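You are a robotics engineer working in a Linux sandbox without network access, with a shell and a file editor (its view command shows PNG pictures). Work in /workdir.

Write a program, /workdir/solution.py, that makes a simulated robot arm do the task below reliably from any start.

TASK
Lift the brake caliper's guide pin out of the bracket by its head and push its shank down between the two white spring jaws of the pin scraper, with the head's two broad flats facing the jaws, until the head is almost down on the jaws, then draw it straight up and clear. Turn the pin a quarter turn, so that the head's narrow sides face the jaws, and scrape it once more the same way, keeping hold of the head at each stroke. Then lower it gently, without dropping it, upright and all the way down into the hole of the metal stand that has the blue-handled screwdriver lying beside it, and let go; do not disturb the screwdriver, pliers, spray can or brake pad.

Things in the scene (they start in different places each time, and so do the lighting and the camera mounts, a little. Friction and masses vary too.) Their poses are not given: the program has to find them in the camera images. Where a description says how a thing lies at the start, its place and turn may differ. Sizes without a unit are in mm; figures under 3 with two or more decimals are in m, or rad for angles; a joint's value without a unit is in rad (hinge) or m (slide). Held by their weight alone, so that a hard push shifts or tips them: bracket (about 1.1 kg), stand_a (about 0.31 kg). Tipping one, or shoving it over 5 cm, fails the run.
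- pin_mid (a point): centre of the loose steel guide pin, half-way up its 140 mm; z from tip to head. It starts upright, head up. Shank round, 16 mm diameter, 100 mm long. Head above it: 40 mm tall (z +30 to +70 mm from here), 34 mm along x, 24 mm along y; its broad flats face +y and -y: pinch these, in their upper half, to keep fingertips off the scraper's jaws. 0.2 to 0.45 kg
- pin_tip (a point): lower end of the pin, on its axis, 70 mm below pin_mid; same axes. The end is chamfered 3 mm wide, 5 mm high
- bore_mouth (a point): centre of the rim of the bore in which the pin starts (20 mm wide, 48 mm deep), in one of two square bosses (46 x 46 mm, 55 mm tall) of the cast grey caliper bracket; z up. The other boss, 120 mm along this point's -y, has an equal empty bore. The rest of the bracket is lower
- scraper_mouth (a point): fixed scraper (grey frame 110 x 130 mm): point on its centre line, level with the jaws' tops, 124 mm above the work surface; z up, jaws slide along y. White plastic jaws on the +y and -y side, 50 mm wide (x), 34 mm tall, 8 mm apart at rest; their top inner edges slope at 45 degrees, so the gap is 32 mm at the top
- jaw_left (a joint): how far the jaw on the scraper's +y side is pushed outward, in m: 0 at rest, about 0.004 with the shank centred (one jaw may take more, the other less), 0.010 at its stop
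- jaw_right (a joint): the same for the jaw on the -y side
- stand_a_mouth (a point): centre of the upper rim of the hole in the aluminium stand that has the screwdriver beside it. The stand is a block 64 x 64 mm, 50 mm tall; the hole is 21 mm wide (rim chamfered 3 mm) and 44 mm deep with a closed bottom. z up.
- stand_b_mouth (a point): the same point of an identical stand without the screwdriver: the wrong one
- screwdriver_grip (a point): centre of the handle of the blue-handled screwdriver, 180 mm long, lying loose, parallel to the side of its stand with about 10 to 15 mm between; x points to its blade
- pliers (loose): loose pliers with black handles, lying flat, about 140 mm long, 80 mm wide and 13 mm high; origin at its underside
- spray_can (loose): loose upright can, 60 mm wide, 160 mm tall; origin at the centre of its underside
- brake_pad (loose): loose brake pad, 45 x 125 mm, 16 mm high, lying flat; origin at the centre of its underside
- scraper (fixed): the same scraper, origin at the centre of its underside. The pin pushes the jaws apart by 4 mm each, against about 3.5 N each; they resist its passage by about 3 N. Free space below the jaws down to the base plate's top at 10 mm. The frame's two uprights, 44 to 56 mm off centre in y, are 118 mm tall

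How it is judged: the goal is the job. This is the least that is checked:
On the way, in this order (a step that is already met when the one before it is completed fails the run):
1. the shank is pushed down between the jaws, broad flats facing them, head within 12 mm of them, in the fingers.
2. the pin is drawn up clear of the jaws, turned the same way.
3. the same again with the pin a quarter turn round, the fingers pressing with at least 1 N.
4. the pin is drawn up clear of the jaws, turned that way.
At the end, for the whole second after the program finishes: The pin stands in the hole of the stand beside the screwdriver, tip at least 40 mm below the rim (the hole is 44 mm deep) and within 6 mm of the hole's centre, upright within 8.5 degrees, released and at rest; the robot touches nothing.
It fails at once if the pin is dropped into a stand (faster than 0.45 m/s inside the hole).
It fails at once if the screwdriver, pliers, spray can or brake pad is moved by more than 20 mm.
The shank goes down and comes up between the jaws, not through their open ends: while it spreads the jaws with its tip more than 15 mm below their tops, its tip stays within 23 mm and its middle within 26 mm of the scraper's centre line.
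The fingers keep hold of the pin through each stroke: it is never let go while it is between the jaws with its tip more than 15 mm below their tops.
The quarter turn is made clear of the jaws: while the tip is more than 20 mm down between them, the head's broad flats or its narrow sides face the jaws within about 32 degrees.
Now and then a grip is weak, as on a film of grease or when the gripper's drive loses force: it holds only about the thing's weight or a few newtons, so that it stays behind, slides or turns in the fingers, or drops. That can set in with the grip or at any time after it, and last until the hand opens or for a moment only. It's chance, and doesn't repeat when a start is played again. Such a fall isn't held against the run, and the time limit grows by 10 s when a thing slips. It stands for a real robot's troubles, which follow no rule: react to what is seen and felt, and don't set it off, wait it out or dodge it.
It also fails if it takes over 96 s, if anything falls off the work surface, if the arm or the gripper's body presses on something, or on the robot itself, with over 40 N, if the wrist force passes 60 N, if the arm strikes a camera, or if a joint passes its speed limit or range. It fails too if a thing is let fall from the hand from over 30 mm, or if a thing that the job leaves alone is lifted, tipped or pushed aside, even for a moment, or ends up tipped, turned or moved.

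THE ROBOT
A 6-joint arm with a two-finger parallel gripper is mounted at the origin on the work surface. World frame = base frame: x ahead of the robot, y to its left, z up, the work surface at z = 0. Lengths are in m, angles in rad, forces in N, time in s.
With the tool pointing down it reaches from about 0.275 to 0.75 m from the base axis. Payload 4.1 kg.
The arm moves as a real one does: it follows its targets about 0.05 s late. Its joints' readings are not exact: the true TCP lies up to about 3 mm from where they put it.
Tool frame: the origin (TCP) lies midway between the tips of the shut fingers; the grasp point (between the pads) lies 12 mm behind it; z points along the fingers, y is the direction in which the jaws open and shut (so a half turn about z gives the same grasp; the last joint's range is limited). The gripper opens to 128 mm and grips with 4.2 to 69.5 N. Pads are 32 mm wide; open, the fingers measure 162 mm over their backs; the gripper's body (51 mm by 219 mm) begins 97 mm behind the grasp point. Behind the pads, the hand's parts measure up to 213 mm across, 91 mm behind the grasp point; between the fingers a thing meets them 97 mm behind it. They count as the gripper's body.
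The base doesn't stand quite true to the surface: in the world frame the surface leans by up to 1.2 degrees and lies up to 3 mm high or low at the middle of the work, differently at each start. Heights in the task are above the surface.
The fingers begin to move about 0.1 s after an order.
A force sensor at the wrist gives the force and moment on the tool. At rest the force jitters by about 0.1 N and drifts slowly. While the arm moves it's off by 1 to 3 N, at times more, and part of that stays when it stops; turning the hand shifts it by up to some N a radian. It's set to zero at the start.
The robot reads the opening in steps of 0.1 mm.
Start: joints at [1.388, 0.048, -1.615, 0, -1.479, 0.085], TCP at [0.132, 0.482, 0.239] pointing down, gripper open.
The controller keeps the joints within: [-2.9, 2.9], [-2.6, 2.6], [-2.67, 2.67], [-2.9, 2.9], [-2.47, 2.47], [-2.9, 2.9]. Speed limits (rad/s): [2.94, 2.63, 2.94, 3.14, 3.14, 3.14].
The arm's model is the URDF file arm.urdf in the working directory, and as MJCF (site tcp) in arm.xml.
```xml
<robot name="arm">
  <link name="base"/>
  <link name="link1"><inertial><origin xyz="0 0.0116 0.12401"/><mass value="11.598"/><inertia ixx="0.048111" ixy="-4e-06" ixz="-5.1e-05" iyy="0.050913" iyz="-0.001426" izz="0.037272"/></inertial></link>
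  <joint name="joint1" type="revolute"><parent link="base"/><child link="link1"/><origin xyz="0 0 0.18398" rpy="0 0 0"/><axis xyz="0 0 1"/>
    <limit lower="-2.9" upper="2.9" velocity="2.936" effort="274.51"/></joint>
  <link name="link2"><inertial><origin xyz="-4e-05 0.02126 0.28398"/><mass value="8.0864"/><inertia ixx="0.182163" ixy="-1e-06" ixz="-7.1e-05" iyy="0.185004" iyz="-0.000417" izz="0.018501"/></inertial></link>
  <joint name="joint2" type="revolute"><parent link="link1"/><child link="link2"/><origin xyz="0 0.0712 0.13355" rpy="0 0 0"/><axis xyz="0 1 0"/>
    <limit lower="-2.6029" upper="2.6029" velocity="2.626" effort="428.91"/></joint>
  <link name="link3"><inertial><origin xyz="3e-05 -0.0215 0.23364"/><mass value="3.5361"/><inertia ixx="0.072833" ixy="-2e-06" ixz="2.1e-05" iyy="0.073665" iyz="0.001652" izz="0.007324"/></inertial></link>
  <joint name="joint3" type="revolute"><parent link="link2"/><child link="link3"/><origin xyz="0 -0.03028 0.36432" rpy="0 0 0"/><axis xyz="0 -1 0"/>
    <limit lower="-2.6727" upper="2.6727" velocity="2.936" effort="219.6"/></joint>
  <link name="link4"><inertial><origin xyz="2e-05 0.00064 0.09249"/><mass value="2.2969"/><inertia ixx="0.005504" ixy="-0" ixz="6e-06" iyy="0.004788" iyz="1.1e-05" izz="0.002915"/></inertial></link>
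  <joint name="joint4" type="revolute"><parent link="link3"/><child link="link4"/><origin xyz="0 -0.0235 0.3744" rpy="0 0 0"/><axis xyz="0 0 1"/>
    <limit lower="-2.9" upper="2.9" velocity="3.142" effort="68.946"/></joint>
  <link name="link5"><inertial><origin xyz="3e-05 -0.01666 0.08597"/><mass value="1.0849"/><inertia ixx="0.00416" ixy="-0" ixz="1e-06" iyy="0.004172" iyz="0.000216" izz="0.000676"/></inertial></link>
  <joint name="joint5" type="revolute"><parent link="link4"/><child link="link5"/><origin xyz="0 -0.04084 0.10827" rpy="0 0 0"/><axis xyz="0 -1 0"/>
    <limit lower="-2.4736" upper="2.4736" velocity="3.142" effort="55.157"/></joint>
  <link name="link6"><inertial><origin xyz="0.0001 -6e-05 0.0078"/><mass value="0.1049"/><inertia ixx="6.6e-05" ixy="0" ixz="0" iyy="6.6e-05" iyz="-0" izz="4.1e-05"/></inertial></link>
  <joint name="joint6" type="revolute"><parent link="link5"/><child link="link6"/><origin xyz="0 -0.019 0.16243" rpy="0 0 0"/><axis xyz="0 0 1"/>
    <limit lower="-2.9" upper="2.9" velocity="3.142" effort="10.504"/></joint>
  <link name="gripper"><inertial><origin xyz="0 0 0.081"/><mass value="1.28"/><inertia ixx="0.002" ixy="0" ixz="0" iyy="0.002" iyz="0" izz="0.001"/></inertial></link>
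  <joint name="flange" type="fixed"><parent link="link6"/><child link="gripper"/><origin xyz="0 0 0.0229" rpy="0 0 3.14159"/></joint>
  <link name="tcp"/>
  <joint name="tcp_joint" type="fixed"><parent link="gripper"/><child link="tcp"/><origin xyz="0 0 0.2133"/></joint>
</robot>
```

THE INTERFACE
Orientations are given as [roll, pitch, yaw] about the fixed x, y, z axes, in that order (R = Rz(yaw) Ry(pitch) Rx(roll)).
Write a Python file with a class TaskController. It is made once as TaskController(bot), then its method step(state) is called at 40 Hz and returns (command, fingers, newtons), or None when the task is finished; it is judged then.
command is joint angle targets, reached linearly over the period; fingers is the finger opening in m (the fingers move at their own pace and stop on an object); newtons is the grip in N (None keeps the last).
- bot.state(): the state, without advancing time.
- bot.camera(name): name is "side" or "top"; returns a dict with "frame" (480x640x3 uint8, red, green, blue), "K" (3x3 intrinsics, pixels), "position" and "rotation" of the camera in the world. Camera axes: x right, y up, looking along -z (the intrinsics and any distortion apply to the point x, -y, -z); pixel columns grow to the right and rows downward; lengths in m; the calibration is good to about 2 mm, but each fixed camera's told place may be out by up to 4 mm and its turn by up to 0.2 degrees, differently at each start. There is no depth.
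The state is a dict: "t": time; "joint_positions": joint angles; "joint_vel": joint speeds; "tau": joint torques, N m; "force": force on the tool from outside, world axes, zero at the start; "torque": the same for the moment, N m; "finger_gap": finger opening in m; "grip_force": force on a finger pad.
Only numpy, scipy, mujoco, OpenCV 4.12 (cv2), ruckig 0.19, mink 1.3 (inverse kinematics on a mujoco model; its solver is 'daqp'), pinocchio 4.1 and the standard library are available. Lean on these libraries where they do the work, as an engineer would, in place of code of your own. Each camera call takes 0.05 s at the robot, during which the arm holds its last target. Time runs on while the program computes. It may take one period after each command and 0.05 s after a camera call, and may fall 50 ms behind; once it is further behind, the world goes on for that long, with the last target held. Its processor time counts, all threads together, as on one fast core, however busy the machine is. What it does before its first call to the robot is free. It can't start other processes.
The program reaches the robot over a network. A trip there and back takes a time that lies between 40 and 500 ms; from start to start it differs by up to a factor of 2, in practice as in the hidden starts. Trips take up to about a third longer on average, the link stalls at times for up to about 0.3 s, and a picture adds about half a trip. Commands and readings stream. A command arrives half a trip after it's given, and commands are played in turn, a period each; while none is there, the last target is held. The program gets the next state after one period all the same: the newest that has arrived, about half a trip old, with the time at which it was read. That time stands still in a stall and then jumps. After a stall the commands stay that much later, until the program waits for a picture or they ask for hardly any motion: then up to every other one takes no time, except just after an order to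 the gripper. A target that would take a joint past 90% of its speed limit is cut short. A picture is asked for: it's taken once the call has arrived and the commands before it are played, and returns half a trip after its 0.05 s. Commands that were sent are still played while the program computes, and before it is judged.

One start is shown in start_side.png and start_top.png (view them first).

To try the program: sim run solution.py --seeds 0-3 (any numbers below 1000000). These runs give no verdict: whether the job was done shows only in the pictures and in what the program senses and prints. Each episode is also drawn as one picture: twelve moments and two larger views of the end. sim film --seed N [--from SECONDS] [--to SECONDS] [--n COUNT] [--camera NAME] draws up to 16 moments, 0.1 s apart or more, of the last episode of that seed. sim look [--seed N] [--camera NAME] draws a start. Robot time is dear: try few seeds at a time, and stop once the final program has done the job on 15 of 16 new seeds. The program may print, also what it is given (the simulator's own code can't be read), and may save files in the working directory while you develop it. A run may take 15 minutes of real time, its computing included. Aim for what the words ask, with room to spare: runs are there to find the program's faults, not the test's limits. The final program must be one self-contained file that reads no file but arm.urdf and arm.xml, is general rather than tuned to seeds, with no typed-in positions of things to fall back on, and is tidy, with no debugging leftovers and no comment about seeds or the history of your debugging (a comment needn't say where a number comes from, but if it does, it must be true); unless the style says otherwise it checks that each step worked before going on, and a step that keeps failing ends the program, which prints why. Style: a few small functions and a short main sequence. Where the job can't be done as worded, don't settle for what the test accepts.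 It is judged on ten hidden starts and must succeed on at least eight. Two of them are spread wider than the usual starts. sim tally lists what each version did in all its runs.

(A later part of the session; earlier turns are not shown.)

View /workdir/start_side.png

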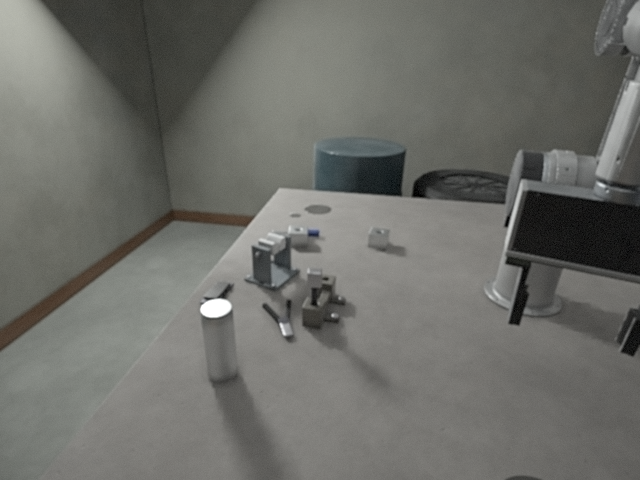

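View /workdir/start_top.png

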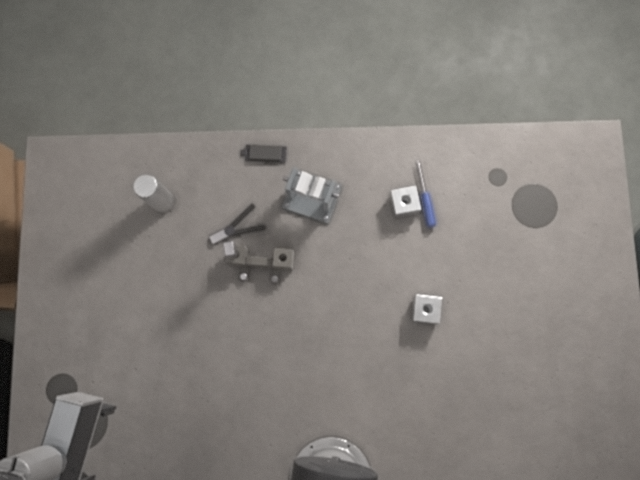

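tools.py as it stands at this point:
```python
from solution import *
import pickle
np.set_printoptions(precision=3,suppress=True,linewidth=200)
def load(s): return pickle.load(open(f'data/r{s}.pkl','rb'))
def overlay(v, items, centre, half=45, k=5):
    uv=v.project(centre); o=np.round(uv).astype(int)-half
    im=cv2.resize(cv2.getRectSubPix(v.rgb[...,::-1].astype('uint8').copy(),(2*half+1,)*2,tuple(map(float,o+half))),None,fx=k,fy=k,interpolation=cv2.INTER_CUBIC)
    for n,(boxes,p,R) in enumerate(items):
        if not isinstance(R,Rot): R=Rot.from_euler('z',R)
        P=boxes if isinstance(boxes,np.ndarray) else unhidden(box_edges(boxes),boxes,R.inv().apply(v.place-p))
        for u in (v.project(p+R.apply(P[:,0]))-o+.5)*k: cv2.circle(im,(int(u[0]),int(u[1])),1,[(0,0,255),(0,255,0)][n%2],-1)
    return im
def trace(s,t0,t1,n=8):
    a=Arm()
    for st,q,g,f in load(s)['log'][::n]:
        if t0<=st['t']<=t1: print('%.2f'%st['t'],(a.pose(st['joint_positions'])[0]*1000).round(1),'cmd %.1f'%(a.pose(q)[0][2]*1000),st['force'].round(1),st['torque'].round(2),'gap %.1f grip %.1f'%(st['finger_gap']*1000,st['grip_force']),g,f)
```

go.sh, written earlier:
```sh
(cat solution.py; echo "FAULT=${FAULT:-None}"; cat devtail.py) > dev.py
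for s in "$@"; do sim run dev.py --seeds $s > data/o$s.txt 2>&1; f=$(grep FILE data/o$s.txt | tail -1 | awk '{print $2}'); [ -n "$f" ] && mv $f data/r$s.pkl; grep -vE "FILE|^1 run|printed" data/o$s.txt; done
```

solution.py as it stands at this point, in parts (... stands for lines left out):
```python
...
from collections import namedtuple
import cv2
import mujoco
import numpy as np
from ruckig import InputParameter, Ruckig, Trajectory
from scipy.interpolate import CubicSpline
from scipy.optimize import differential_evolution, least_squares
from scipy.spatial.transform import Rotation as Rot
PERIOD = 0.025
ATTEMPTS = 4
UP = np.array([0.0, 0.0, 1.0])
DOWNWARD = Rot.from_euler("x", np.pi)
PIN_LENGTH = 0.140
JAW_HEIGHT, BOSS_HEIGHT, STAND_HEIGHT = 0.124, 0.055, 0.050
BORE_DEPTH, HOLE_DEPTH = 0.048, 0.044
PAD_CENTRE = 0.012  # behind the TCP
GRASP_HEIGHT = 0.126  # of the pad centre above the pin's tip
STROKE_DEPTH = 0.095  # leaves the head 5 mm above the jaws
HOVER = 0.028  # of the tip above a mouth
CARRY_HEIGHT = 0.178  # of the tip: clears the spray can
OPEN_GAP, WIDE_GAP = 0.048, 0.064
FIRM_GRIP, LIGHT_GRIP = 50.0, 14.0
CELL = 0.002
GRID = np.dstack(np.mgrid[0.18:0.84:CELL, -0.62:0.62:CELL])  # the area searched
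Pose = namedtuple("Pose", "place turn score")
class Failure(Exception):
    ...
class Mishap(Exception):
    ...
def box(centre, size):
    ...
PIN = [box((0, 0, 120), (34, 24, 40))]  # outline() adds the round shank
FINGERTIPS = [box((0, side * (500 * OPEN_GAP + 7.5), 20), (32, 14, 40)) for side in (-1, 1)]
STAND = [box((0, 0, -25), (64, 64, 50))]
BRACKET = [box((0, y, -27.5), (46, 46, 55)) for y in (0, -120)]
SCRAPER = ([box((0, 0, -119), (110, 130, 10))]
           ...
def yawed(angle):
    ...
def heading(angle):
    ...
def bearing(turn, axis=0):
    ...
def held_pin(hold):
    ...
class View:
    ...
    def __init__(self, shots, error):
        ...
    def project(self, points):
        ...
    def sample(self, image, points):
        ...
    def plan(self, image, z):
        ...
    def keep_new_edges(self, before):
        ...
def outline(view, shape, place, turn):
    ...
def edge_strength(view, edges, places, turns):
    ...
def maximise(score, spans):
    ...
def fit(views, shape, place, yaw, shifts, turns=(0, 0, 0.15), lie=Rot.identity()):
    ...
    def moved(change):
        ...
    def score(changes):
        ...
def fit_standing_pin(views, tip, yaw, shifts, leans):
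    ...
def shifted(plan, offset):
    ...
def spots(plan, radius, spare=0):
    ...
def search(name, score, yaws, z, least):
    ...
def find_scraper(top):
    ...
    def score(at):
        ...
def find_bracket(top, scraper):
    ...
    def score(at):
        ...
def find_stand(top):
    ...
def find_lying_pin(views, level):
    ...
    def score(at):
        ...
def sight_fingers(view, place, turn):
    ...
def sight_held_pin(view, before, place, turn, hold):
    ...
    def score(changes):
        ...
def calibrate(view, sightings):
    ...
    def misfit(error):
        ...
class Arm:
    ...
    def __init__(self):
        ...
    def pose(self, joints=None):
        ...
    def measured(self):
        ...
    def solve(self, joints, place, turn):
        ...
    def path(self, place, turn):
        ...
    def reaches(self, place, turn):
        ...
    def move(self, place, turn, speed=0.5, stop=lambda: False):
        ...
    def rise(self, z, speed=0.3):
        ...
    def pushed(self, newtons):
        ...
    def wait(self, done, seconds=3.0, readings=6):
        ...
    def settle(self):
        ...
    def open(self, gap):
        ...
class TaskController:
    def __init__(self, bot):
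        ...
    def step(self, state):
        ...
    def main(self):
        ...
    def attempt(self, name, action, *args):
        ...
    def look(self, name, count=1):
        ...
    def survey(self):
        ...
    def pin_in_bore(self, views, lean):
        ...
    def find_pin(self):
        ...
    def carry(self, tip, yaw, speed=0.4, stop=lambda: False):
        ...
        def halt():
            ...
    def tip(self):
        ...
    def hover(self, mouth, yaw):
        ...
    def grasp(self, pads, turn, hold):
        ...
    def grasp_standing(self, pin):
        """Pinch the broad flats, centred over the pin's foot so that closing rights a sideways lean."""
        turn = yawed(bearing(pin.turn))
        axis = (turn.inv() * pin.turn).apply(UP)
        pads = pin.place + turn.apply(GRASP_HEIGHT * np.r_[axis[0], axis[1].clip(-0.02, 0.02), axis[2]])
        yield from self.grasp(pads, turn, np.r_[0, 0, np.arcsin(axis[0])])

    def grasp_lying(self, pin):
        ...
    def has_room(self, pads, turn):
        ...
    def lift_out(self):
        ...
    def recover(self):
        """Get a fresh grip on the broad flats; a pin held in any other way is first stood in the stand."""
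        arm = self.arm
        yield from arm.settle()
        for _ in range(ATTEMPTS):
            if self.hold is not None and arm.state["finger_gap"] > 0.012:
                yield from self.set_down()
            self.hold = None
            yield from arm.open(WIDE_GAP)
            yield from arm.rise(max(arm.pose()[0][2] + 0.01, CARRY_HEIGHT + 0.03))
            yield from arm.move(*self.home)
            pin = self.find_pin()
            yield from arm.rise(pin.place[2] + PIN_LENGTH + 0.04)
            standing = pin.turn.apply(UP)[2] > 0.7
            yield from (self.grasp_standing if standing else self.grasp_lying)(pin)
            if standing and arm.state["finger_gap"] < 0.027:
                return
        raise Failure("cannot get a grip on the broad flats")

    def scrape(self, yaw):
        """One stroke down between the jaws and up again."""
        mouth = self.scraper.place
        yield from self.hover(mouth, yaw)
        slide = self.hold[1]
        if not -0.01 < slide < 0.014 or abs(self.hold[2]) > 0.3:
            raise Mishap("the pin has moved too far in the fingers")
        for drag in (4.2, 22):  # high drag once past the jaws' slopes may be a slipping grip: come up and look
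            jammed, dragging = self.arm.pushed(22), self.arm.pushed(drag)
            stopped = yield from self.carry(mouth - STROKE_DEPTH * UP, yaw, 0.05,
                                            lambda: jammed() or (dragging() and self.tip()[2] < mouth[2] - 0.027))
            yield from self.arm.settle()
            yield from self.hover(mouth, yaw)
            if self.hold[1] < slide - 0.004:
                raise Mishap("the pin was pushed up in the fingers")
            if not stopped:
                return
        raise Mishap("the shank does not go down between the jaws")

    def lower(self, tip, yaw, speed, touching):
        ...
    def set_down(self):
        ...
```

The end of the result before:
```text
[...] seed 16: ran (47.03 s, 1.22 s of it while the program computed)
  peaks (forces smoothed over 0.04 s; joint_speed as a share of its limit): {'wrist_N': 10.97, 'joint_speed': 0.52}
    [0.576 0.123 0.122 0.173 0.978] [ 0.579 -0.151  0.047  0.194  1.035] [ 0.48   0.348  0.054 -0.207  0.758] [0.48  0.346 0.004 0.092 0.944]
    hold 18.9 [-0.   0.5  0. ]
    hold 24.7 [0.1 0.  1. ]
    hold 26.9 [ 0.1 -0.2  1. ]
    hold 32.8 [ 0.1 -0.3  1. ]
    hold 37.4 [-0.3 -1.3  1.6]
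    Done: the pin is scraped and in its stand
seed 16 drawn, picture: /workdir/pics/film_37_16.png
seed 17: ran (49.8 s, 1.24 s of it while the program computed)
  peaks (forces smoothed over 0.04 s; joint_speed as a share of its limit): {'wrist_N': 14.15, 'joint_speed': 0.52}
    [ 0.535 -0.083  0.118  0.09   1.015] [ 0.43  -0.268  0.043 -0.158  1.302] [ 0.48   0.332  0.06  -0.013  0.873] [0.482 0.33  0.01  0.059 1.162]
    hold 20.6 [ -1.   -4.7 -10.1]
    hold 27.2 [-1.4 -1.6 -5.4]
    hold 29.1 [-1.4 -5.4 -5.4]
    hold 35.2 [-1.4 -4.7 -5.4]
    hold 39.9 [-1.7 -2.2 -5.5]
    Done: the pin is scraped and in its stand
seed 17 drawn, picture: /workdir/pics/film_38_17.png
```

```bash
cd /workdir; cat > t6.py <<'E'
from tools import *
import sys
a=Arm();rows=[]
for s in sys.argv[1:]:
  d=load(s);ims=[]; V=[View(p['shots'],d['errors'][p['name']]) for p in d['pics']]
  for p,v in list(zip(d['pics'],V))[5:10]:
    P,R=a.pose(p['st']['joint_positions']); h=sight_held_pin(v,V[1],P,R,np.zeros(3)); t=P+R.apply(held_pin(h)[0]); print(s,h*1000)
    ims.append(overlay(v,[(np.zeros((1,2,3)),t,R)],t+.02*UP,22,7))
  rows.append(np.hstack(ims))
cv2.imwrite('v.png',np.vstack(rows))
E
python3 t6.py 17 14 15; python3 -c "
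from tools import *
trace(13,23.5,27,6);trace(13,35,39.5,8)"
```

View /workdir/v.png

View /workdir/pics/film_33_12.png

```text
17 [-0.329 -4.479  1.292]
17 [-0.218 -1.017  5.803]
17 [ 0.   -5.12  0.  ]
17 [ 0.    -3.656  0.   ]
17 [-1.117 -2.168 -0.224]
14 [ 0.673 -2.029 -5.83 ]
14 [ 1.017 -2.902  0.124]
14 [ 0.    -1.259  0.   ]
14 [ 0.    -0.359  0.   ]
14 [ 0.394 -3.685  0.086]
15 [-0.303 -0.96  10.517]
15 [-0.024 -1.872  8.437]
15 [ 0.    -1.892  0.   ]
15 [ 0.    -2.035  0.   ]
15 [-1.783 -3.849 14.003]
23.64 [653.2  51.4 137.7] cmd 142.9 [-0.1  0.7 -1.7] [0.02 0.22 0.01] gap 23.8 grip 49.7 0.0 50.0
23.71 [653.2  51.4 137.8] cmd 152.8 [ 0.8  0.7 -3.8] [ 0.05  0.04 -0.03] gap 23.8 grip 49.7 0.0 50.0
23.95 [653.6  51.4 143.1] cmd 167.9 [-0.6  0.5 -4. ] [ 0.03  0.2  -0.02] gap 23.8 grip 49.7 0.0 50.0
24.09 [652.3  51.3 145.7] cmd 185.7 [ 1.4  1.  -5.7] [ 0.04 -0.1  -0.02] gap 23.8 grip 49.7 0.0 50.0
24.25 [652.6  51.3 160.2] cmd 203.6 [ 0.9  1.  -4.8] [-0.03  0.07 -0.02] gap 23.8 grip 49.7 0.0 50.0
24.39 [653.8  51.5 178.4] cmd 221.6 [ 1.1  1.7 -4.7] [ 0.15  0.07 -0.02] gap 24.0 grip 5.0 0.0 50.0
24.55 [654.   51.5 198. ] cmd 230.4 [ 0.2 -0.1 -0.1] [0.01 0.01 0.  ] gap 29.2 grip 0.0 0.0 50.0
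24.70 [653.5  51.4 215.1] cmd 230.4 [ 0.6 -0.2 -0.6] [-0.   -0.01 -0.01] gap 29.9 grip 0.0 0.0 50.0
24.85 [654.2  51.5 231.8] cmd 230.4 [-0.   0.4  2.2] [-0.    0.05 -0.01] gap 29.9 grip 0.0 0.0 50.0
25.00 [654.1  51.6 232.2] cmd 230.4 [0.8 1.2 0.2] [-0.01  0.01 -0.01] gap 29.9 grip 0.0 0.0 50.0
25.13 [651.7  51.2 229.2] cmd 230.4 [ 0.8  0.6 -0.2] [-0.01  0.03  0.  ] gap 29.9 grip 0.0 0.0 50.0
25.30 [651.9  51.2 229.2] cmd 230.6 [0.9 0.4 0.2] [-0.01  0.02  0.01] gap 27.6 grip 0.0 0.0 50.0
25.44 [651.9  51.2 229. ] cmd 236.1 [0.8 0.2 0.1] [-0.02  0.02  0.  ] gap 4.3 grip 0.0 0.0 50.0
25.59 [652.1  51.2 230.1] cmd 252.7 [ 0.8  0.1 -0.9] [-0.    0.01 -0.02] gap 0.4 grip 0.0 0.0 50.0
25.73 [651.6  51.2 238.7] cmd 273.5 [ 1.1  0.2 -0.9] [ 0.01  0.01 -0.01] gap 0.4 grip 0.0 0.0 50.0
25.90 [653.6  51.5 264.7] cmd 288.2 [-0.6 -0.4  0.1] [-0.    0.01 -0.01] gap 0.4 grip 0.0 0.0 50.0
26.04 [654.9  51.7 284.8] cmd 291.9 [ 0.7  0.  -0. ] [0.   0.03 0.  ] gap 0.4 grip 0.0 0.0 50.0
26.20 [654.8  51.7 293.3] cmd 292.0 [0.6 0.5 0.6] [-0.01 -0.01 -0.02] gap 0.4 grip 0.0 0.0 50.0
26.35 [653.   51.4 291.2] cmd 292.0 [0.5 0.2 0.1] [-0.01  0.02  0.  ] gap 0.4 grip 0.0 0.0 50.0
26.48 [652.5  51.4 290.5] cmd 292.0 [0.6 0.8 0.1] [ 0.    0.02 -0.  ] gap 0.4 grip 0.0 0.0 50.0
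26.62 [652.7  51.4 290.8] cmd 292.0 [0.5 0.5 0.1] [-0.01  0.02 -0.02] gap 0.4 grip 0.0 0.064 50.0
26.80 [653.1  51.5 291.5] cmd 292.0 [0.5 0.3 0.1] [-0.02  0.02 -0.02] gap 1.9 grip 0.0 0.064 50.0
26.89 [653.1  51.5 291.8] cmd 292.0 [ 0.4  0.7 -0. ] [-0.01  0.01 -0.02] gap 16.7 grip 0.0 0.064 50.0
35.07 [655.5  51.4 187.3] cmd 186.9 [ 1.3  0.1 -0.4] [-0.02 -0.    0.01] gap 64.1 grip 0.0 0.064 50.0
35.25 [654.9  53.9 188.2] cmd 181.5 [0.5 0.7 0. ] [ 0.01 -0.01 -0.01] gap 64.1 grip 0.0 0.064 50.0
35.48 [655.3  53.7 182.4] cmd 171.5 [0.8 0.6 0.5] [-0.01 -0.01 -0.  ] gap 64.1 grip 0.0 0.064 50.0
35.67 [655.   52.7 171. ] cmd 159.5 [-0.   0.4  0.2] [-0.01  0.01 -0.02] gap 64.1 grip 0.0 0.064 50.0
35.85 [654.9  52.3 160.8] cmd 147.6 [0.2 0.7 0.6] [-0.01  0.    0.  ] gap 64.1 grip 0.0 0.064 50.0
36.08 [655.4  52.4 149.5] cmd 135.8 [ 1.8 -0.1  0.1] [-0.01 -0.02 -0.01] gap 64.1 grip 0.0 0.064 50.0
36.25 [655.2  52.3 138.8] cmd 127.2 [0.  0.9 0.5] [-0.01  0.   -0.02] gap 64.1 grip 0.0 0.064 50.0
36.48 [654.8  52.2 127.6] cmd 123.4 [ 1.   0.7 -0.7] [-0.   -0.02 -0.02] gap 64.1 grip 0.0 0.064 50.0
36.67 [656.   52.3 126.2] cmd 123.0 [0.9 0.8 0.6] [-0.   -0.01  0.  ] gap 64.1 grip 0.0 0.064 50.0
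36.87 [655.9  52.2 124.2] cmd 123.0 [ 0.5  0.8 16.4] [ 0.46  0.37 -0.01] gap 64.1 grip 8.1 0.064 50.0
37.08 [656.   52.2 124.3] cmd 123.0 [-0.1  0.7 15.2] [ 0.4   0.47 -0.01] gap 64.1 grip 7.5 0.0 50.0
37.27 [655.9  52.2 124.2] cmd 123.0 [-2.9  2.4 15.6] [0.77 1.09 0.06] gap 60.5 grip 7.8 0.0 50.0
37.47 [656.7  53.  125.2] cmd 123.0 [ 0.8  2.8 16.4] [ 1.46  0.41 -0.35] gap 24.1 grip 32.1 0.0 50.0
37.67 [656.8  52.4 125.2] cmd 123.0 [ 0.8  1.7 14.9] [ 0.51  0.12 -0.14] gap 24.0 grip 51.6 0.0 50.0
37.87 [656.9  52.4 125.2] cmd 124.3 [ 0.8  1.7 14.9] [ 0.52  0.12 -0.15] gap 24.0 grip 51.6 0.0 50.0
38.07 [656.8  52.4 125.2] cmd 129.3 [ 1.5  1.9 13. ] [ 0.55 -0.14 -0.17] gap 24.0 grip 51.2 0.0 50.0
38.24 [655.   52.2 126.1] cmd 138.0 [ 1.7  1.8 -4.6] [ 0.34 -0.18 -0.03] gap 24.0 grip 49.6 0.0 50.0
38.48 [654.6  52.  135.9] cmd 148.0 [-0.   1.4 -3.9] [ 0.29  0.11 -0.02] gap 24.0 grip 49.6 0.0 50.0
38.67 [655.6  52.3 147.1] cmd 157.9 [-0.2  1.6 -4.5] [ 0.34  0.06 -0.01] gap 24.0 grip 49.6 0.0 50.0
38.88 [655.2  52.3 157. ] cmd 167.6 [ 0.2  1.  -4.4] [ 0.33  0.06 -0.01] gap 24.0 grip 49.6 0.0 50.0
39.07 [655.2  52.3 166.4] cmd 174.7 [ 0.5  2.  -4.7] [ 0.32  0.1  -0.01] gap 24.0 grip 49.6 0.0 50.0
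39.27 [655.5  52.4 174.6] cmd 177.7 [ 0.4  1.2 -3.9] [ 0.34  0.05 -0.01] gap 24.0 grip 49.6 0.0 50.0
39.37 [655.4  52.4 176.5] cmd 178.0 [ 0.5  2.1 -4.8] [ 0.34  0.03 -0.01] gap 24.0 grip 49.6 0.0 50.0
```

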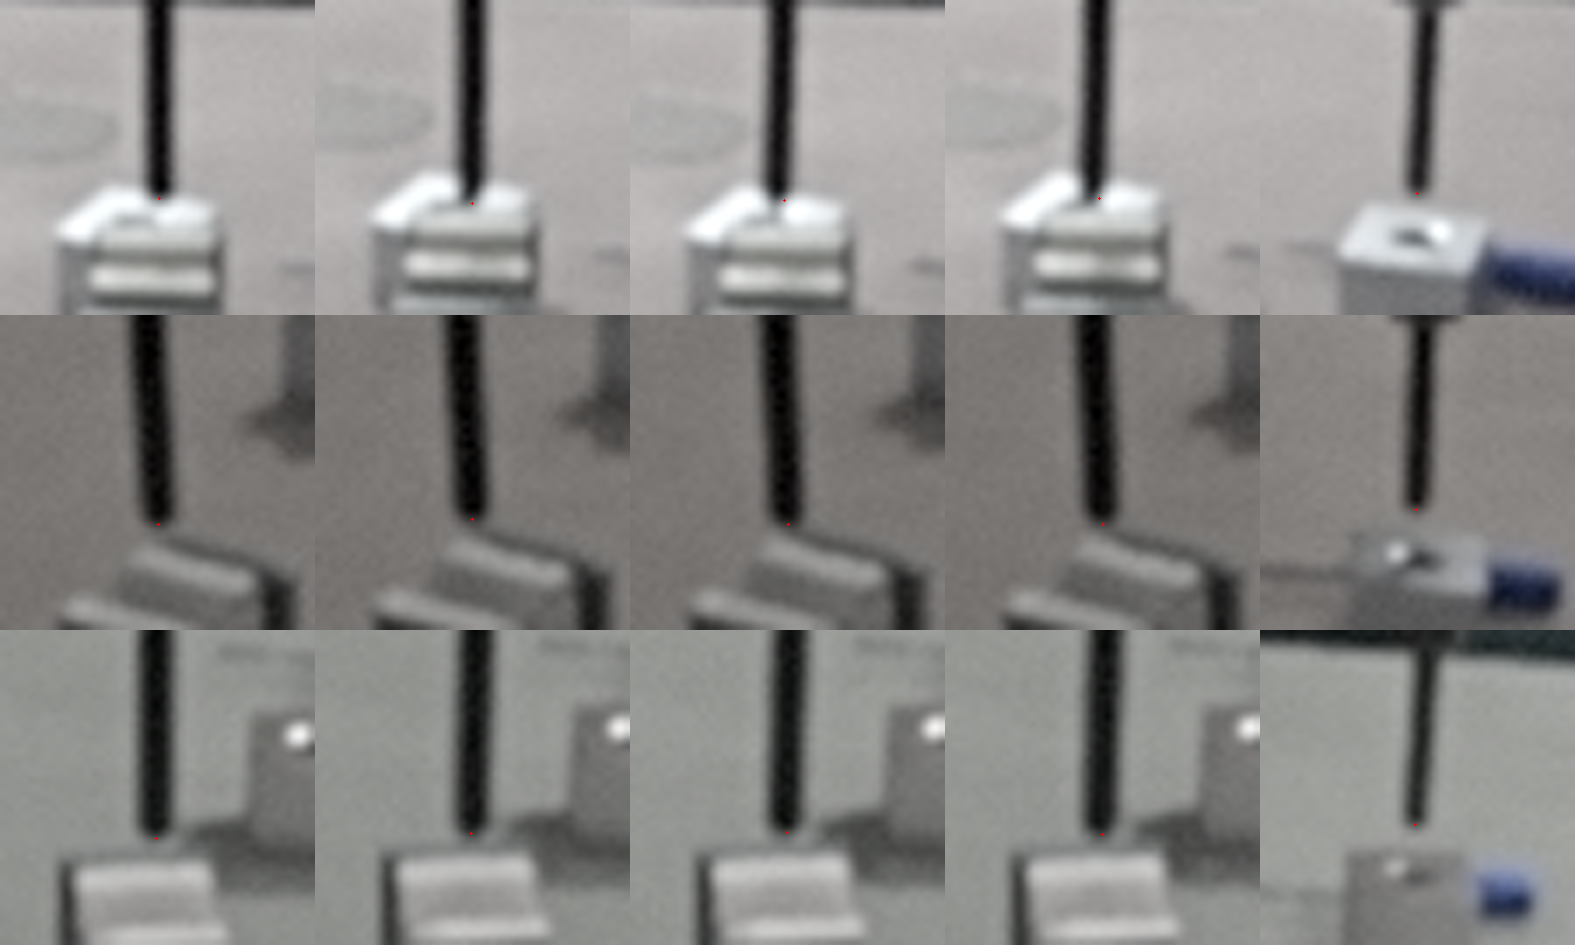

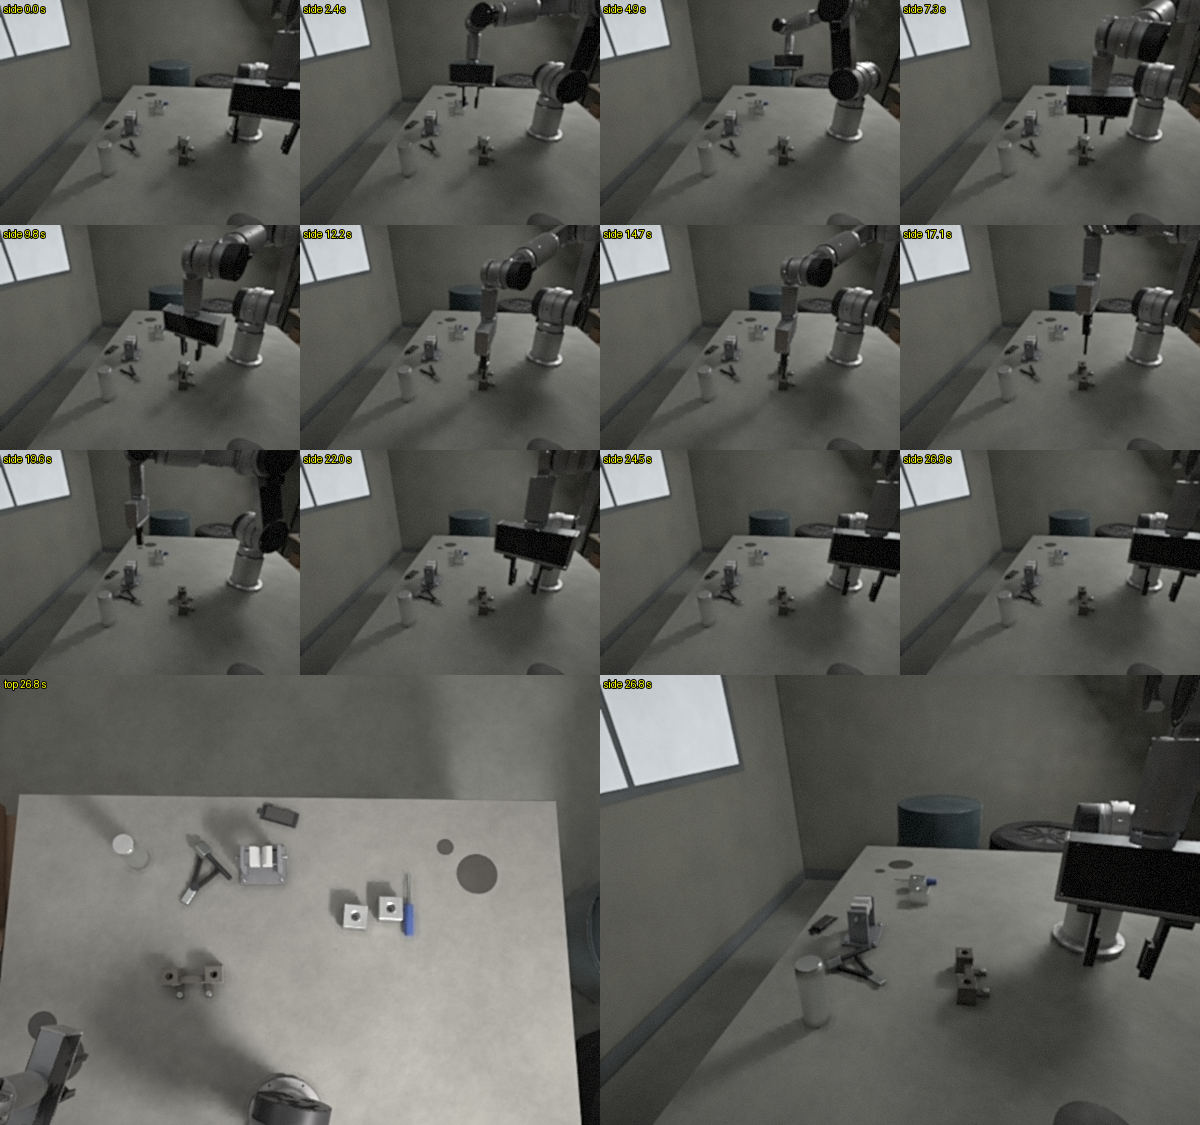

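```bash
cd /workdir; python3 - <<'E'
s=open('solution.py').read()
def rep(a,b):
    global s
    assert a in s,a
    s=s.replace(a,b)
rep('''        yield from self.grasp(pads, turn, np.r_[0, 0, np.arcsin(axis[0])])''','''        from_jaws = pads - self.scraper.place
        higher = max(PAD_CENTRE + 0.006 - from_jaws[2], 0) if np.hypot(*from_jaws[:2]) < 0.06 else 0
        yield from self.grasp(pads + higher * UP, turn, np.r_[0, higher, np.arcsin(axis[0])])''')
rep("slide - 0.004","slide - 0.005")
rep('''arm.state["finger_gap"] > 0.012:''','''arm.state["finger_gap"] > 0.012 and arm.state["grip_force"] > 0.2:''')
open('solution.py','w').write(s)
E
FAULT="(3,1.5,0.5,0.03,5)" bash go.sh 11 14;  bash go.sh 18 19 20 21 22 23
```

```text
seed 11: ran (56.25 s, 3.28 s of it while the program computed)
  peaks (forces smoothed over 0.04 s; joint_speed as a share of its limit): {'wrist_N': 6.36, 'joint_speed': 0.52}
    [ 0.617 -0.038  0.118  0.014  1.011] [ 0.428 -0.412  0.044  0.109  1.222] [ 0.45   0.417  0.046 -0.008  0.758] [ 0.449  0.418 -0.002 -0.293  1.184]
    15.9 s, lifting the pin: the pin stayed behind
    found 19.1 [ 0.4494  0.418  -0.0025] [-0.0156 -0.0236  0.9996] -0.2801209325015508 1.180027197588461
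    hold 31.6 [-0.6 -0.7 -8.6]
    hold 37.5 [-0.6 -0.8 -8.1]
    hold 39.7 [-0.6 -1.1 -8.1]
    hold 45.6 [-0.6 -1.  -8.1]
    47.5 s, standing the pin: the head slipped out of the fingers
    found 51.8 [ 0.536  -0.2747  0.0031] [ 0.9472 -0.3169  0.0496] 1.2478413789540843 0.9173561198645179
    Stopped: the pin has fallen where the hand cannot get at it
seed 11 drawn, picture: /workdir/pics/film_39_11.png
seed 14: ran (94.42 s, 4.81 s of it while the program computed)
  peaks (forces smoothed over 0.04 s; joint_speed as a share of its limit): {'wrist_N': 18.55, 'joint_speed': 0.53}
    [ 0.61   0.123  0.121 -0.356  1.011] [ 0.414 -0.244  0.044  0.024  1.082] [0.385 0.38  0.048 0.58  0.894] [ 0.386  0.381 -0.001  0.832  1.085]
    hold 21.5 [  0.1  -2.1 -13.9]
    hold 27.1 [  0.   -3.  -12.1]
    hold 29.7 [  0.   -2.  -12.1]
    hold 35.8 [  0.   -1.3 -12.1]
    37.7 s, standing the pin: the head slipped out of the fingers
    found 42.0 [ 0.57   -0.0448  0.0057] [-0.2874 -0.9544  0.0812] 1.2802397015122446 1.0412269671100514
    hold 61.3 [  -5.6    3.4 -732.6]
    found 71.4 [ 0.4134 -0.2477  0.0082] [-0.0138  0.1001  0.9949] -0.4082702001192504 0.874760700750552
    hold 85.5 [ 4.8  4.9 -0.3]
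    Done: the pin is scraped and in its stand
seed 14 drawn, picture: /workdir/pics/film_40_14.png
seed 18: ran (47.92 s, 1.13 s of it while the program computed)
  peaks (forces smoothed over 0.04 s; joint_speed as a share of its limit): {'wrist_N': 17.69, 'joint_speed': 0.52}
    [ 0.525 -0.029  0.121  0.175  0.973] [ 0.414 -0.317  0.042 -0.187  1.076] [ 0.373  0.275  0.052 -0.287  0.923] [ 0.374  0.274  0.003 -0.167  1.235]
    hold 20.6 [-0.  -1.1 -9.5]
    hold 26.0 [-0.  -1.1 -7.1]
    hold 28.2 [-0.  -1.5 -7.1]
    hold 34.2 [-0.  -1.9 -7.1]
    hold 38.9 [-0.7 -1.3 -8.8]
    Done: the pin is scraped and in its stand
seed 18 drawn, picture: /workdir/pics/film_41_18.png
seed 19: ran (48.46 s, 1.27 s of it while the program computed)
  peaks (forces smoothed over 0.04 s; joint_speed as a share of its limit): {'wrist_N': 11.75, 'joint_speed': 0.52}
    [ 0.446  0.036  0.121 -0.043  1.193] [ 0.508 -0.298  0.044  0.027  1.34 ] [ 0.49   0.348  0.054 -0.277  0.989] [ 0.491  0.347  0.006 -0.156  1.246]
    hold 21.4 [-0.1  0.4 -9.4]
    hold 26.9 [-0.1  0.1 -7.9]
    hold 29.3 [-0.1  0.2 -7.9]
    hold 35.3 [-0.1  0.3 -7.9]
    hold 39.9 [-0.2  0.2 -6.9]
    Done: the pin is scraped and in its stand
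seed 19 drawn, picture: /workdir/pics/film_42_19.png
seed 20: ran (49.63 s, 1.22 s of it while the program computed)
  peaks (forces smoothed over 0.04 s; joint_speed as a share of its limit): {'wrist_N': 13.57, 'joint_speed': 0.53}
    [ 0.681 -0.079  0.125 -0.163  1.014] [ 0.594 -0.358  0.048  0.112  1.195] [ 0.554  0.214  0.051 -0.257  0.983] [0.555 0.217 0.002 0.212 1.305]
    hold 21.7 [ 0.  -1.7 -1.5]
    hold 27.3 [ 0.1 -2.8 -2.3]
    hold 29.7 [ 0.1 -1.5 -2.3]
    hold 35.8 [ 0.1 -1.3 -2.3]
    hold 40.3 [-0.2 -1.9  3.3]
    Done: the pin is scraped and in its stand
seed 20 drawn, picture: /workdir/pics/film_43_20.png
seed 21: ran (50.7 s, 1.16 s of it while the program computed)
  peaks (forces smoothed over 0.04 s; joint_speed as a share of its limit): {'wrist_N': 13.52, 'joint_speed': 0.53}
    [0.557 0.104 0.122 0.135 1.076] [ 0.64  -0.283  0.05   0.096  1.24 ] [ 0.61   0.369  0.049 -0.222  0.887] [ 0.611  0.368  0.001 -0.447  1.071]
    hold 21.2 [-2.1 -2.4 24.1]
    hold 26.8 [-2.2 -2.4 18.8]
    hold 29.1 [-2.2 -2.4 18.8]
    hold 35.1 [-2.2 -3.  18.8]
    hold 41.2 [-2.7 -2.3 31.1]
    Done: the pin is scraped and in its stand
seed 21 drawn, picture: /workdir/pics/film_44_21.png
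seed 22: ran (48.68 s, 1.17 s of it while the program computed)
  peaks (forces smoothed over 0.04 s; joint_speed as a share of its limit): {'wrist_N': 12.92, 'joint_speed': 0.52}
    [ 0.647 -0.001  0.118 -0.345  0.903] [ 0.506 -0.249  0.044  0.14   1.099] [0.491 0.353 0.05  0.537 0.896] [ 0.491  0.353 -0.     0.912  1.053]
    hold 19.8 [ 0.5 -0.7 -7.2]
    hold 25.7 [ 0.7 -1.1 -7.7]
    hold 27.9 [ 0.7 -3.6 -7.7]
    hold 33.9 [ 0.7 -3.1 -7.7]
    hold 39.5 [ 0.6 -2.   3.7]
    Done: the pin is scraped and in its stand
seed 22 drawn, picture: /workdir/pics/film_45_22.png
seed 23: ran (49.43 s, 1.27 s of it while the program computed)
  peaks (forces smoothed over 0.04 s; joint_speed as a share of its limit): {'wrist_N': 13.83, 'joint_speed': 0.52}
    [ 0.588  0.004  0.123 -0.115  1.126] [ 0.579 -0.254  0.051 -0.024  1.334] [ 0.603  0.34   0.047 -0.328  1.016] [ 0.604  0.343  0.001 -0.481  1.171]
    hold 20.6 [ -0.1  -2.7 -10.3]
    hold 27.4 [-0.  -2.7  1.2]
    hold 29.3 [-0.  -2.4  1.2]
    hold 35.1 [-0.  -2.1  1.2]
    hold 39.3 [-0.  -3.3  9.9]
    Done: the pin is scraped and in its stand
seed 23 drawn, picture: /workdir/pics/film_46_23.png
```

View /workdir/pics/film_40_14.png

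```bash
cd /workdir; cat > t7.py <<'E'
from tools import *
import sys
a=Arm()
for s in sys.argv[1:]:
  d=load(s); L=d['log']
  T=np.array([l[0]['t'] for l in L]); P=np.array([a.pose(l[0]['joint_positions'])[0] for l in L]); F=np.array([l[0]['force'] for l in L]); M=np.array([l[0]['torque'] for l in L]); o=[]
  for i in(-5,-3):
    m=(T>d['pics'][i]['st']['t'])&(T<d['pics'][i+1]['st']['t']); z=P[m,2]*1000; f=F[m,2]-F[m,2][0]; k=z.argmin(); z=z[:k]-z[k]; f=f[:k]
    drag=np.median(f[(z<60)&(z>10)]); hi=z[(f>drag+1.7)&(z>55)]
    o.append('headgap %.1f drag %.1f max %.1f endF %.1f'%(100-17-hi.min(),drag,f[z<66].max(),f[-8:].max()))
  m=(T>d['pics'][-1]['st']['t']); z=P[m,2]; k=z.argmin(); mm=(M[m]-M[m][0])[:k][z[:k]>z[k]+.002]
  print(s,o,'bottom %.1f'%((d['stand'][0][2]-z[k]+.114)*1000),'wall torque',mm[np.linalg.norm(mm,axis=1).argmax()][:2])
E
python3 t7.py 15 16 17 18 19 20 21 22 23; python3 -c "
from tools import *
trace(11,13,16,6); trace(14,78,84,8)"; sim tally | tail -5
```

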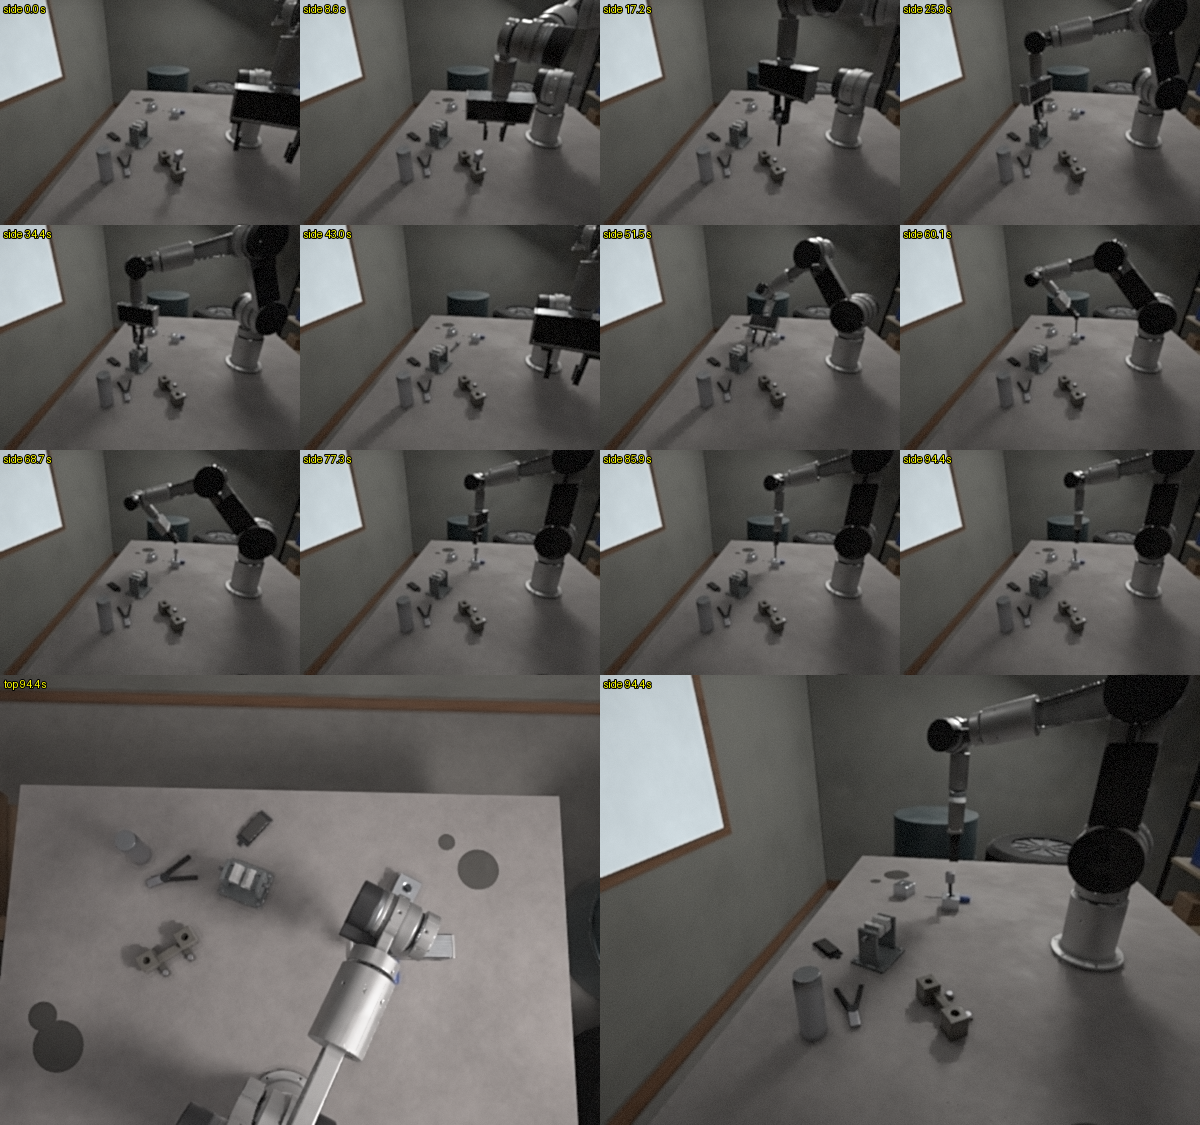

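```text
15 ['headgap 4.2 drag 1.1 max 2.1 endF 0.9', 'headgap 2.9 drag 1.8 max 3.2 endF 1.6'] bottom 46.2 wall torque [-0.294 -0.012]
16 ['headgap 4.4 drag 1.9 max 2.8 endF 1.7', 'headgap 3.5 drag 2.2 max 3.3 endF 2.0'] bottom 40.8 wall torque [ 0.038 -0.026]
17 ['headgap -2.3 drag 1.9 max 2.9 endF 1.9', 'headgap -2.3 drag 2.1 max 4.7 endF 4.7'] bottom 43.6 wall torque [0.064 0.06 ]
18 ['headgap 2.9 drag 1.4 max 2.3 endF 1.4', 'headgap 3.1 drag 1.9 max 2.8 endF 1.7'] bottom 37.3 wall torque [-0.446  0.026]
19 ['headgap 3.8 drag 1.9 max 2.9 endF 1.8', 'headgap 2.8 drag 2.3 max 3.0 endF 2.4'] bottom 33.0 wall torque [ 0.022 -0.515]
20 ['headgap 3.8 drag 1.6 max 2.3 endF 1.5', 'headgap 4.4 drag 1.8 max 2.7 endF 1.9'] bottom 39.2 wall torque [-0.16   0.008]
21 ['headgap 4.1 drag 1.7 max 3.1 endF 1.4', 'headgap 3.1 drag 2.0 max 3.2 endF 1.9'] bottom 44.7 wall torque [-0.022 -0.047]
22 ['headgap 4.9 drag 1.8 max 2.6 endF 1.6', 'headgap -1.0 drag 1.9 max 2.5 endF 1.7'] bottom 41.7 wall torque [0.073 0.076]
23 ['headgap 3.1 drag 1.6 max 2.5 endF 1.6', 'headgap 4.1 drag 1.9 max 2.7 endF 2.1'] bottom 45.6 wall torque [0.02  0.043]
13.04 [448.2 416.5 111.7] cmd 111.5 [-0.3  0.3  0.2] [-0.01 -0.01 -0.01] gap 48.0 grip 0.0 0.048 50.0
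13.11 [448.2 416.5 111.6] cmd 111.5 [-0.2  0.4  0.3] [-0.01 -0.    0.  ] gap 48.0 grip 0.0 0.0 50.0
13.32 [448.2 416.5 111.7] cmd 111.5 [-0.3  0.4  0.2] [0.   0.02 0.  ] gap 48.0 grip 0.0 0.0 50.0
13.47 [448.2 416.5 111.6] cmd 111.5 [-0.3  0.4  0.2] [0.02 0.   0.  ] gap 36.5 grip 0.0 0.0 50.0
13.62 [448.3 416.5 111.7] cmd 111.5 [-0.7 -0.3  1.8] [-0.21  0.07 -0.01] gap 23.8 grip 49.9 0.0 50.0
13.79 [448.2 416.6 111.6] cmd 111.7 [-0.4  0.9  0.9] [ 0.12 -0.06  0.  ] gap 24.0 grip 16.8 0.0 50.0
13.95 [448.2 416.5 111.6] cmd 113.2 [-0.3  0.8  0.8] [ 0.14 -0.06 -0.  ] gap 24.0 grip 15.1 0.0 50.0
14.10 [448.2 416.5 111.6] cmd 117.0 [-0.3  1.2  0.5] [ 0.23 -0.11  0.  ] gap 24.0 grip 15.1 0.0 50.0
14.25 [447.6 415.9 112.9] cmd 122.9 [ 0.2  2.  -1.6] [ 0.42 -0.12  0.01] gap 24.0 grip 15.1 0.0 50.0
14.40 [447.8 416.1 118.5] cmd 130.2 [-0.3  0.3 -1.4] [ 0.02 -0.02  0.01] gap 24.0 grip 15.1 0.0 50.0
14.54 [448.  416.3 125.6] cmd 137.7 [-0.  -1.2 -1.6] [-0.08  0.02  0.01] gap 24.0 grip 15.1 0.0 50.0
14.70 [448.2 416.5 133.8] cmd 145.2 [-0.8  1.4 -0.6] [-0.02 -0.    0.  ] gap 23.8 grip 15.1 0.0 50.0
14.85 [448.2 416.5 141.2] cmd 152.7 [-0.7  1.   1.9] [-0.09  0.02  0.  ] gap 16.8 grip 0.9 0.0 50.0
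15.00 [448.2 416.5 148.6] cmd 159.3 [-0.4  0.  -0.1] [0.   0.   0.02] gap 0.7 grip 0.0 0.0 50.0
15.11 [448.2 416.5 154. ] cmd 163.8 [-0.1  0.1  0.1] [0.   0.01 0.01] gap 0.4 grip 0.0 0.0 50.0
15.29 [448.6 416.9 161.3] cmd 166.1 [-0.3  0.2  0.7] [-0.01  0.    0.01] gap 0.4 grip 0.0 0.0 50.0
15.45 [448.  416.3 161.5] cmd 166.5 [-0.4 -0.4 -0.4] [0.   0.02 0.01] gap 0.4 grip 0.0 0.0 50.0
15.60 [447.8 416.1 164.4] cmd 166.5 [-0.   0.8  0.4] [ 0.01 -0.    0.02] gap 0.4 grip 0.0 0.0 50.0
15.73 [448.4 416.7 166.8] cmd 166.5 [0.1 0.1 0.7] [ 0.   -0.02 -0.01] gap 0.4 grip 0.0 0.0 50.0
15.89 [448.3 416.7 166.9] cmd 166.5 [-0.1 -0.1  0.3] [ 0.   -0.01 -0.02] gap 0.4 grip 0.0 0.0 50.0
78.10 [ 408.1 -242.6  162.7] cmd 146.1 [-0.2 -0.2  0.3] [ 0.01 -0.   -0.  ] gap 64.1 grip 0.0 0.064 14.0
78.27 [ 408.3 -242.8  153. ] cmd 134.4 [ 0.1  0.6 -0.2] [-0.    0.01 -0.  ] gap 64.1 grip 0.0 0.064 14.0
78.49 [ 408.4 -242.8  139.7] cmd 125.8 [-0.3  0.2 -0.2] [ 0.01 -0.   -0.  ] gap 64.1 grip 0.0 0.064 14.0
78.69 [ 408.1 -242.6  128.8] cmd 122.0 [ 0.2 -0.5 -0.7] [ 0.01 -0.01 -0.01] gap 64.1 grip 0.0 0.064 14.0
78.86 [ 408.2 -242.7  123.5] cmd 121.6 [ 0.  -0.1 -0.4] [0.   0.01 0.01] gap 64.1 grip 0.0 0.064 14.0
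79.08 [ 408.5 -242.8  121.7] cmd 121.6 [0.2 0.  0. ] [-0.01 -0.   -0.02] gap 64.1 grip 0.0 0.064 14.0
79.24 [ 408.5 -242.9  121.7] cmd 121.6 [ 0.2  0.  -0.1] [-0.01 -0.01 -0.  ] gap 64.1 grip 0.0 0.064 14.0
79.48 [ 408.5 -242.8  121.7] cmd 121.6 [ 0.2 -0.  -0.2] [ 0.   -0.01 -0.01] gap 64.1 grip 0.0 0.0 50.0
79.68 [ 408.5 -242.9  121.7] cmd 121.6 [ 0.1  0.  -0.1] [ 0.   -0.01  0.01] gap 56.8 grip 0.0 0.0 50.0
79.90 [ 408.5 -242.8  121.6] cmd 121.6 [-1.1  1.1  2.5] [ 0.36  0.42 -0.  ] gap 24.0 grip 49.4 0.0 50.0
79.97 [ 408.5 -242.8  121.6] cmd 121.6 [-1.1  0.9  2.7] [ 0.36  0.39 -0.01] gap 24.0 grip 49.4 0.0 50.0
80.29 [ 408.4 -242.8  121.6] cmd 121.6 [-1.1  0.9  2.7] [0.35 0.38 0.01] gap 24.0 grip 49.4 0.0 50.0
80.47 [ 408.4 -242.8  121.6] cmd 123.3 [-1.   0.8  3.1] [ 0.37  0.39 -0.  ] gap 24.0 grip 49.4 0.0 50.0
80.70 [ 408.3 -242.7  121.6] cmd 128.8 [-0.4  0.9  2.2] [ 0.35  0.16 -0.  ] gap 24.0 grip 49.4 0.0 50.0
80.88 [ 407.4 -242.3  123.1] cmd 137.8 [ 0.2 -0.1 -2.5] [-0.01  0.02 -0.01] gap 24.0 grip 49.4 0.0 50.0
81.08 [ 408.1 -242.6  131.3] cmd 147.8 [-0.2 -0.3 -3. ] [ 0.12  0.09 -0.01] gap 24.0 grip 49.4 0.0 50.0
81.28 [ 408.5 -242.8  142.1] cmd 157.8 [-0.5  0.5 -3.3] [0.15 0.18 0.01] gap 24.0 grip 49.4 0.0 50.0
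81.50 [ 408.5 -242.8  152.8] cmd 167.3 [-0.7  0.3 -2.9] [ 0.09  0.1  -0.01] gap 24.0 grip 49.4 0.0 50.0
81.69 [ 408.5 -242.8  162.2] cmd 173.8 [-0.5  0.2 -3.6] [-0.02  0.    0.  ] gap 24.0 grip 49.4 0.0 50.0
81.88 [ 408.7 -242.9  170.5] cmd 176.4 [ 0.4  0.1 -3. ] [-0.    0.01 -0.01] gap 24.0 grip 49.4 0.0 50.0
82.08 [ 408.5 -242.8  175.3] cmd 176.6 [-0.2 -0.  -2.8] [-0.    0.02  0.  ] gap 24.0 grip 49.4 0.0 50.0
82.27 [ 408.4 -242.7  176.5] cmd 176.6 [ 0.2 -0.3 -3. ] [0.01 0.02 0.01] gap 24.0 grip 49.4 0.0 50.0
82.48 [ 408.4 -242.7  176.5] cmd 176.6 [-0.  -0.3 -3. ] [-0.  0. -0.] gap 24.0 grip 49.4 0.0 50.0
82.69 [ 408.3 -242.7  176.5] cmd 177.9 [ 0.  -0.2 -3. ] [ 0.    0.01 -0.02] gap 24.0 grip 49.4 0.0 50.0
82.86 [ 408.2 -242.7  176.7] cmd 181.9 [ 0.  -0.1 -3. ] [-0.    0.02 -0.  ] gap 24.0 grip 49.4 0.0 50.0
83.10 [ 409.3 -243.6  180.6] cmd 185.5 [ 1.1 -0.4 -2.3] [-0.    0.    0.01] gap 24.0 grip 49.4 0.0 50.0
83.28 [ 412.5 -244.4  184.3] cmd 186.3 [-0.1  0.2 -3.5] [-0.02 -0.08  0.  ] gap 24.0 grip 49.4 0.0 50.0
83.47 [ 414.4 -244.7  186.1] cmd 186.3 [ 0.   0.3 -2.9] [-0.04 -0.12 -0.  ] gap 24.0 grip 49.4 0.0 50.0
83.67 [ 413.7 -244.4  186.4] cmd 186.3 [-0.2 -0.1 -2.7] [-0.   -0.08 -0.01] gap 24.0 grip 49.4 0.0 50.0
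version 11, dev.py: 1 runs, on seeds 13; peak wrist force 32 N, highest fall 25 mm, largest shift of a thing to be left alone 0 mm
version 12, dev.py: 4 runs, on seeds 14-17; peak wrist force 14 N, highest fall 0 mm, largest shift of a thing to be left alone 0 mm
version 13, dev.py: 2 runs, on seeds 11,14; peak wrist force 19 N, highest fall 142 mm, largest shift of a thing to be left alone 0 mm
version 14, dev.py: 6 runs, on seeds 18-23; peak wrist force 18 N, highest fall 0 mm, largest shift of a thing to be left alone 1 mm
The program as it stands hasn't run.
```

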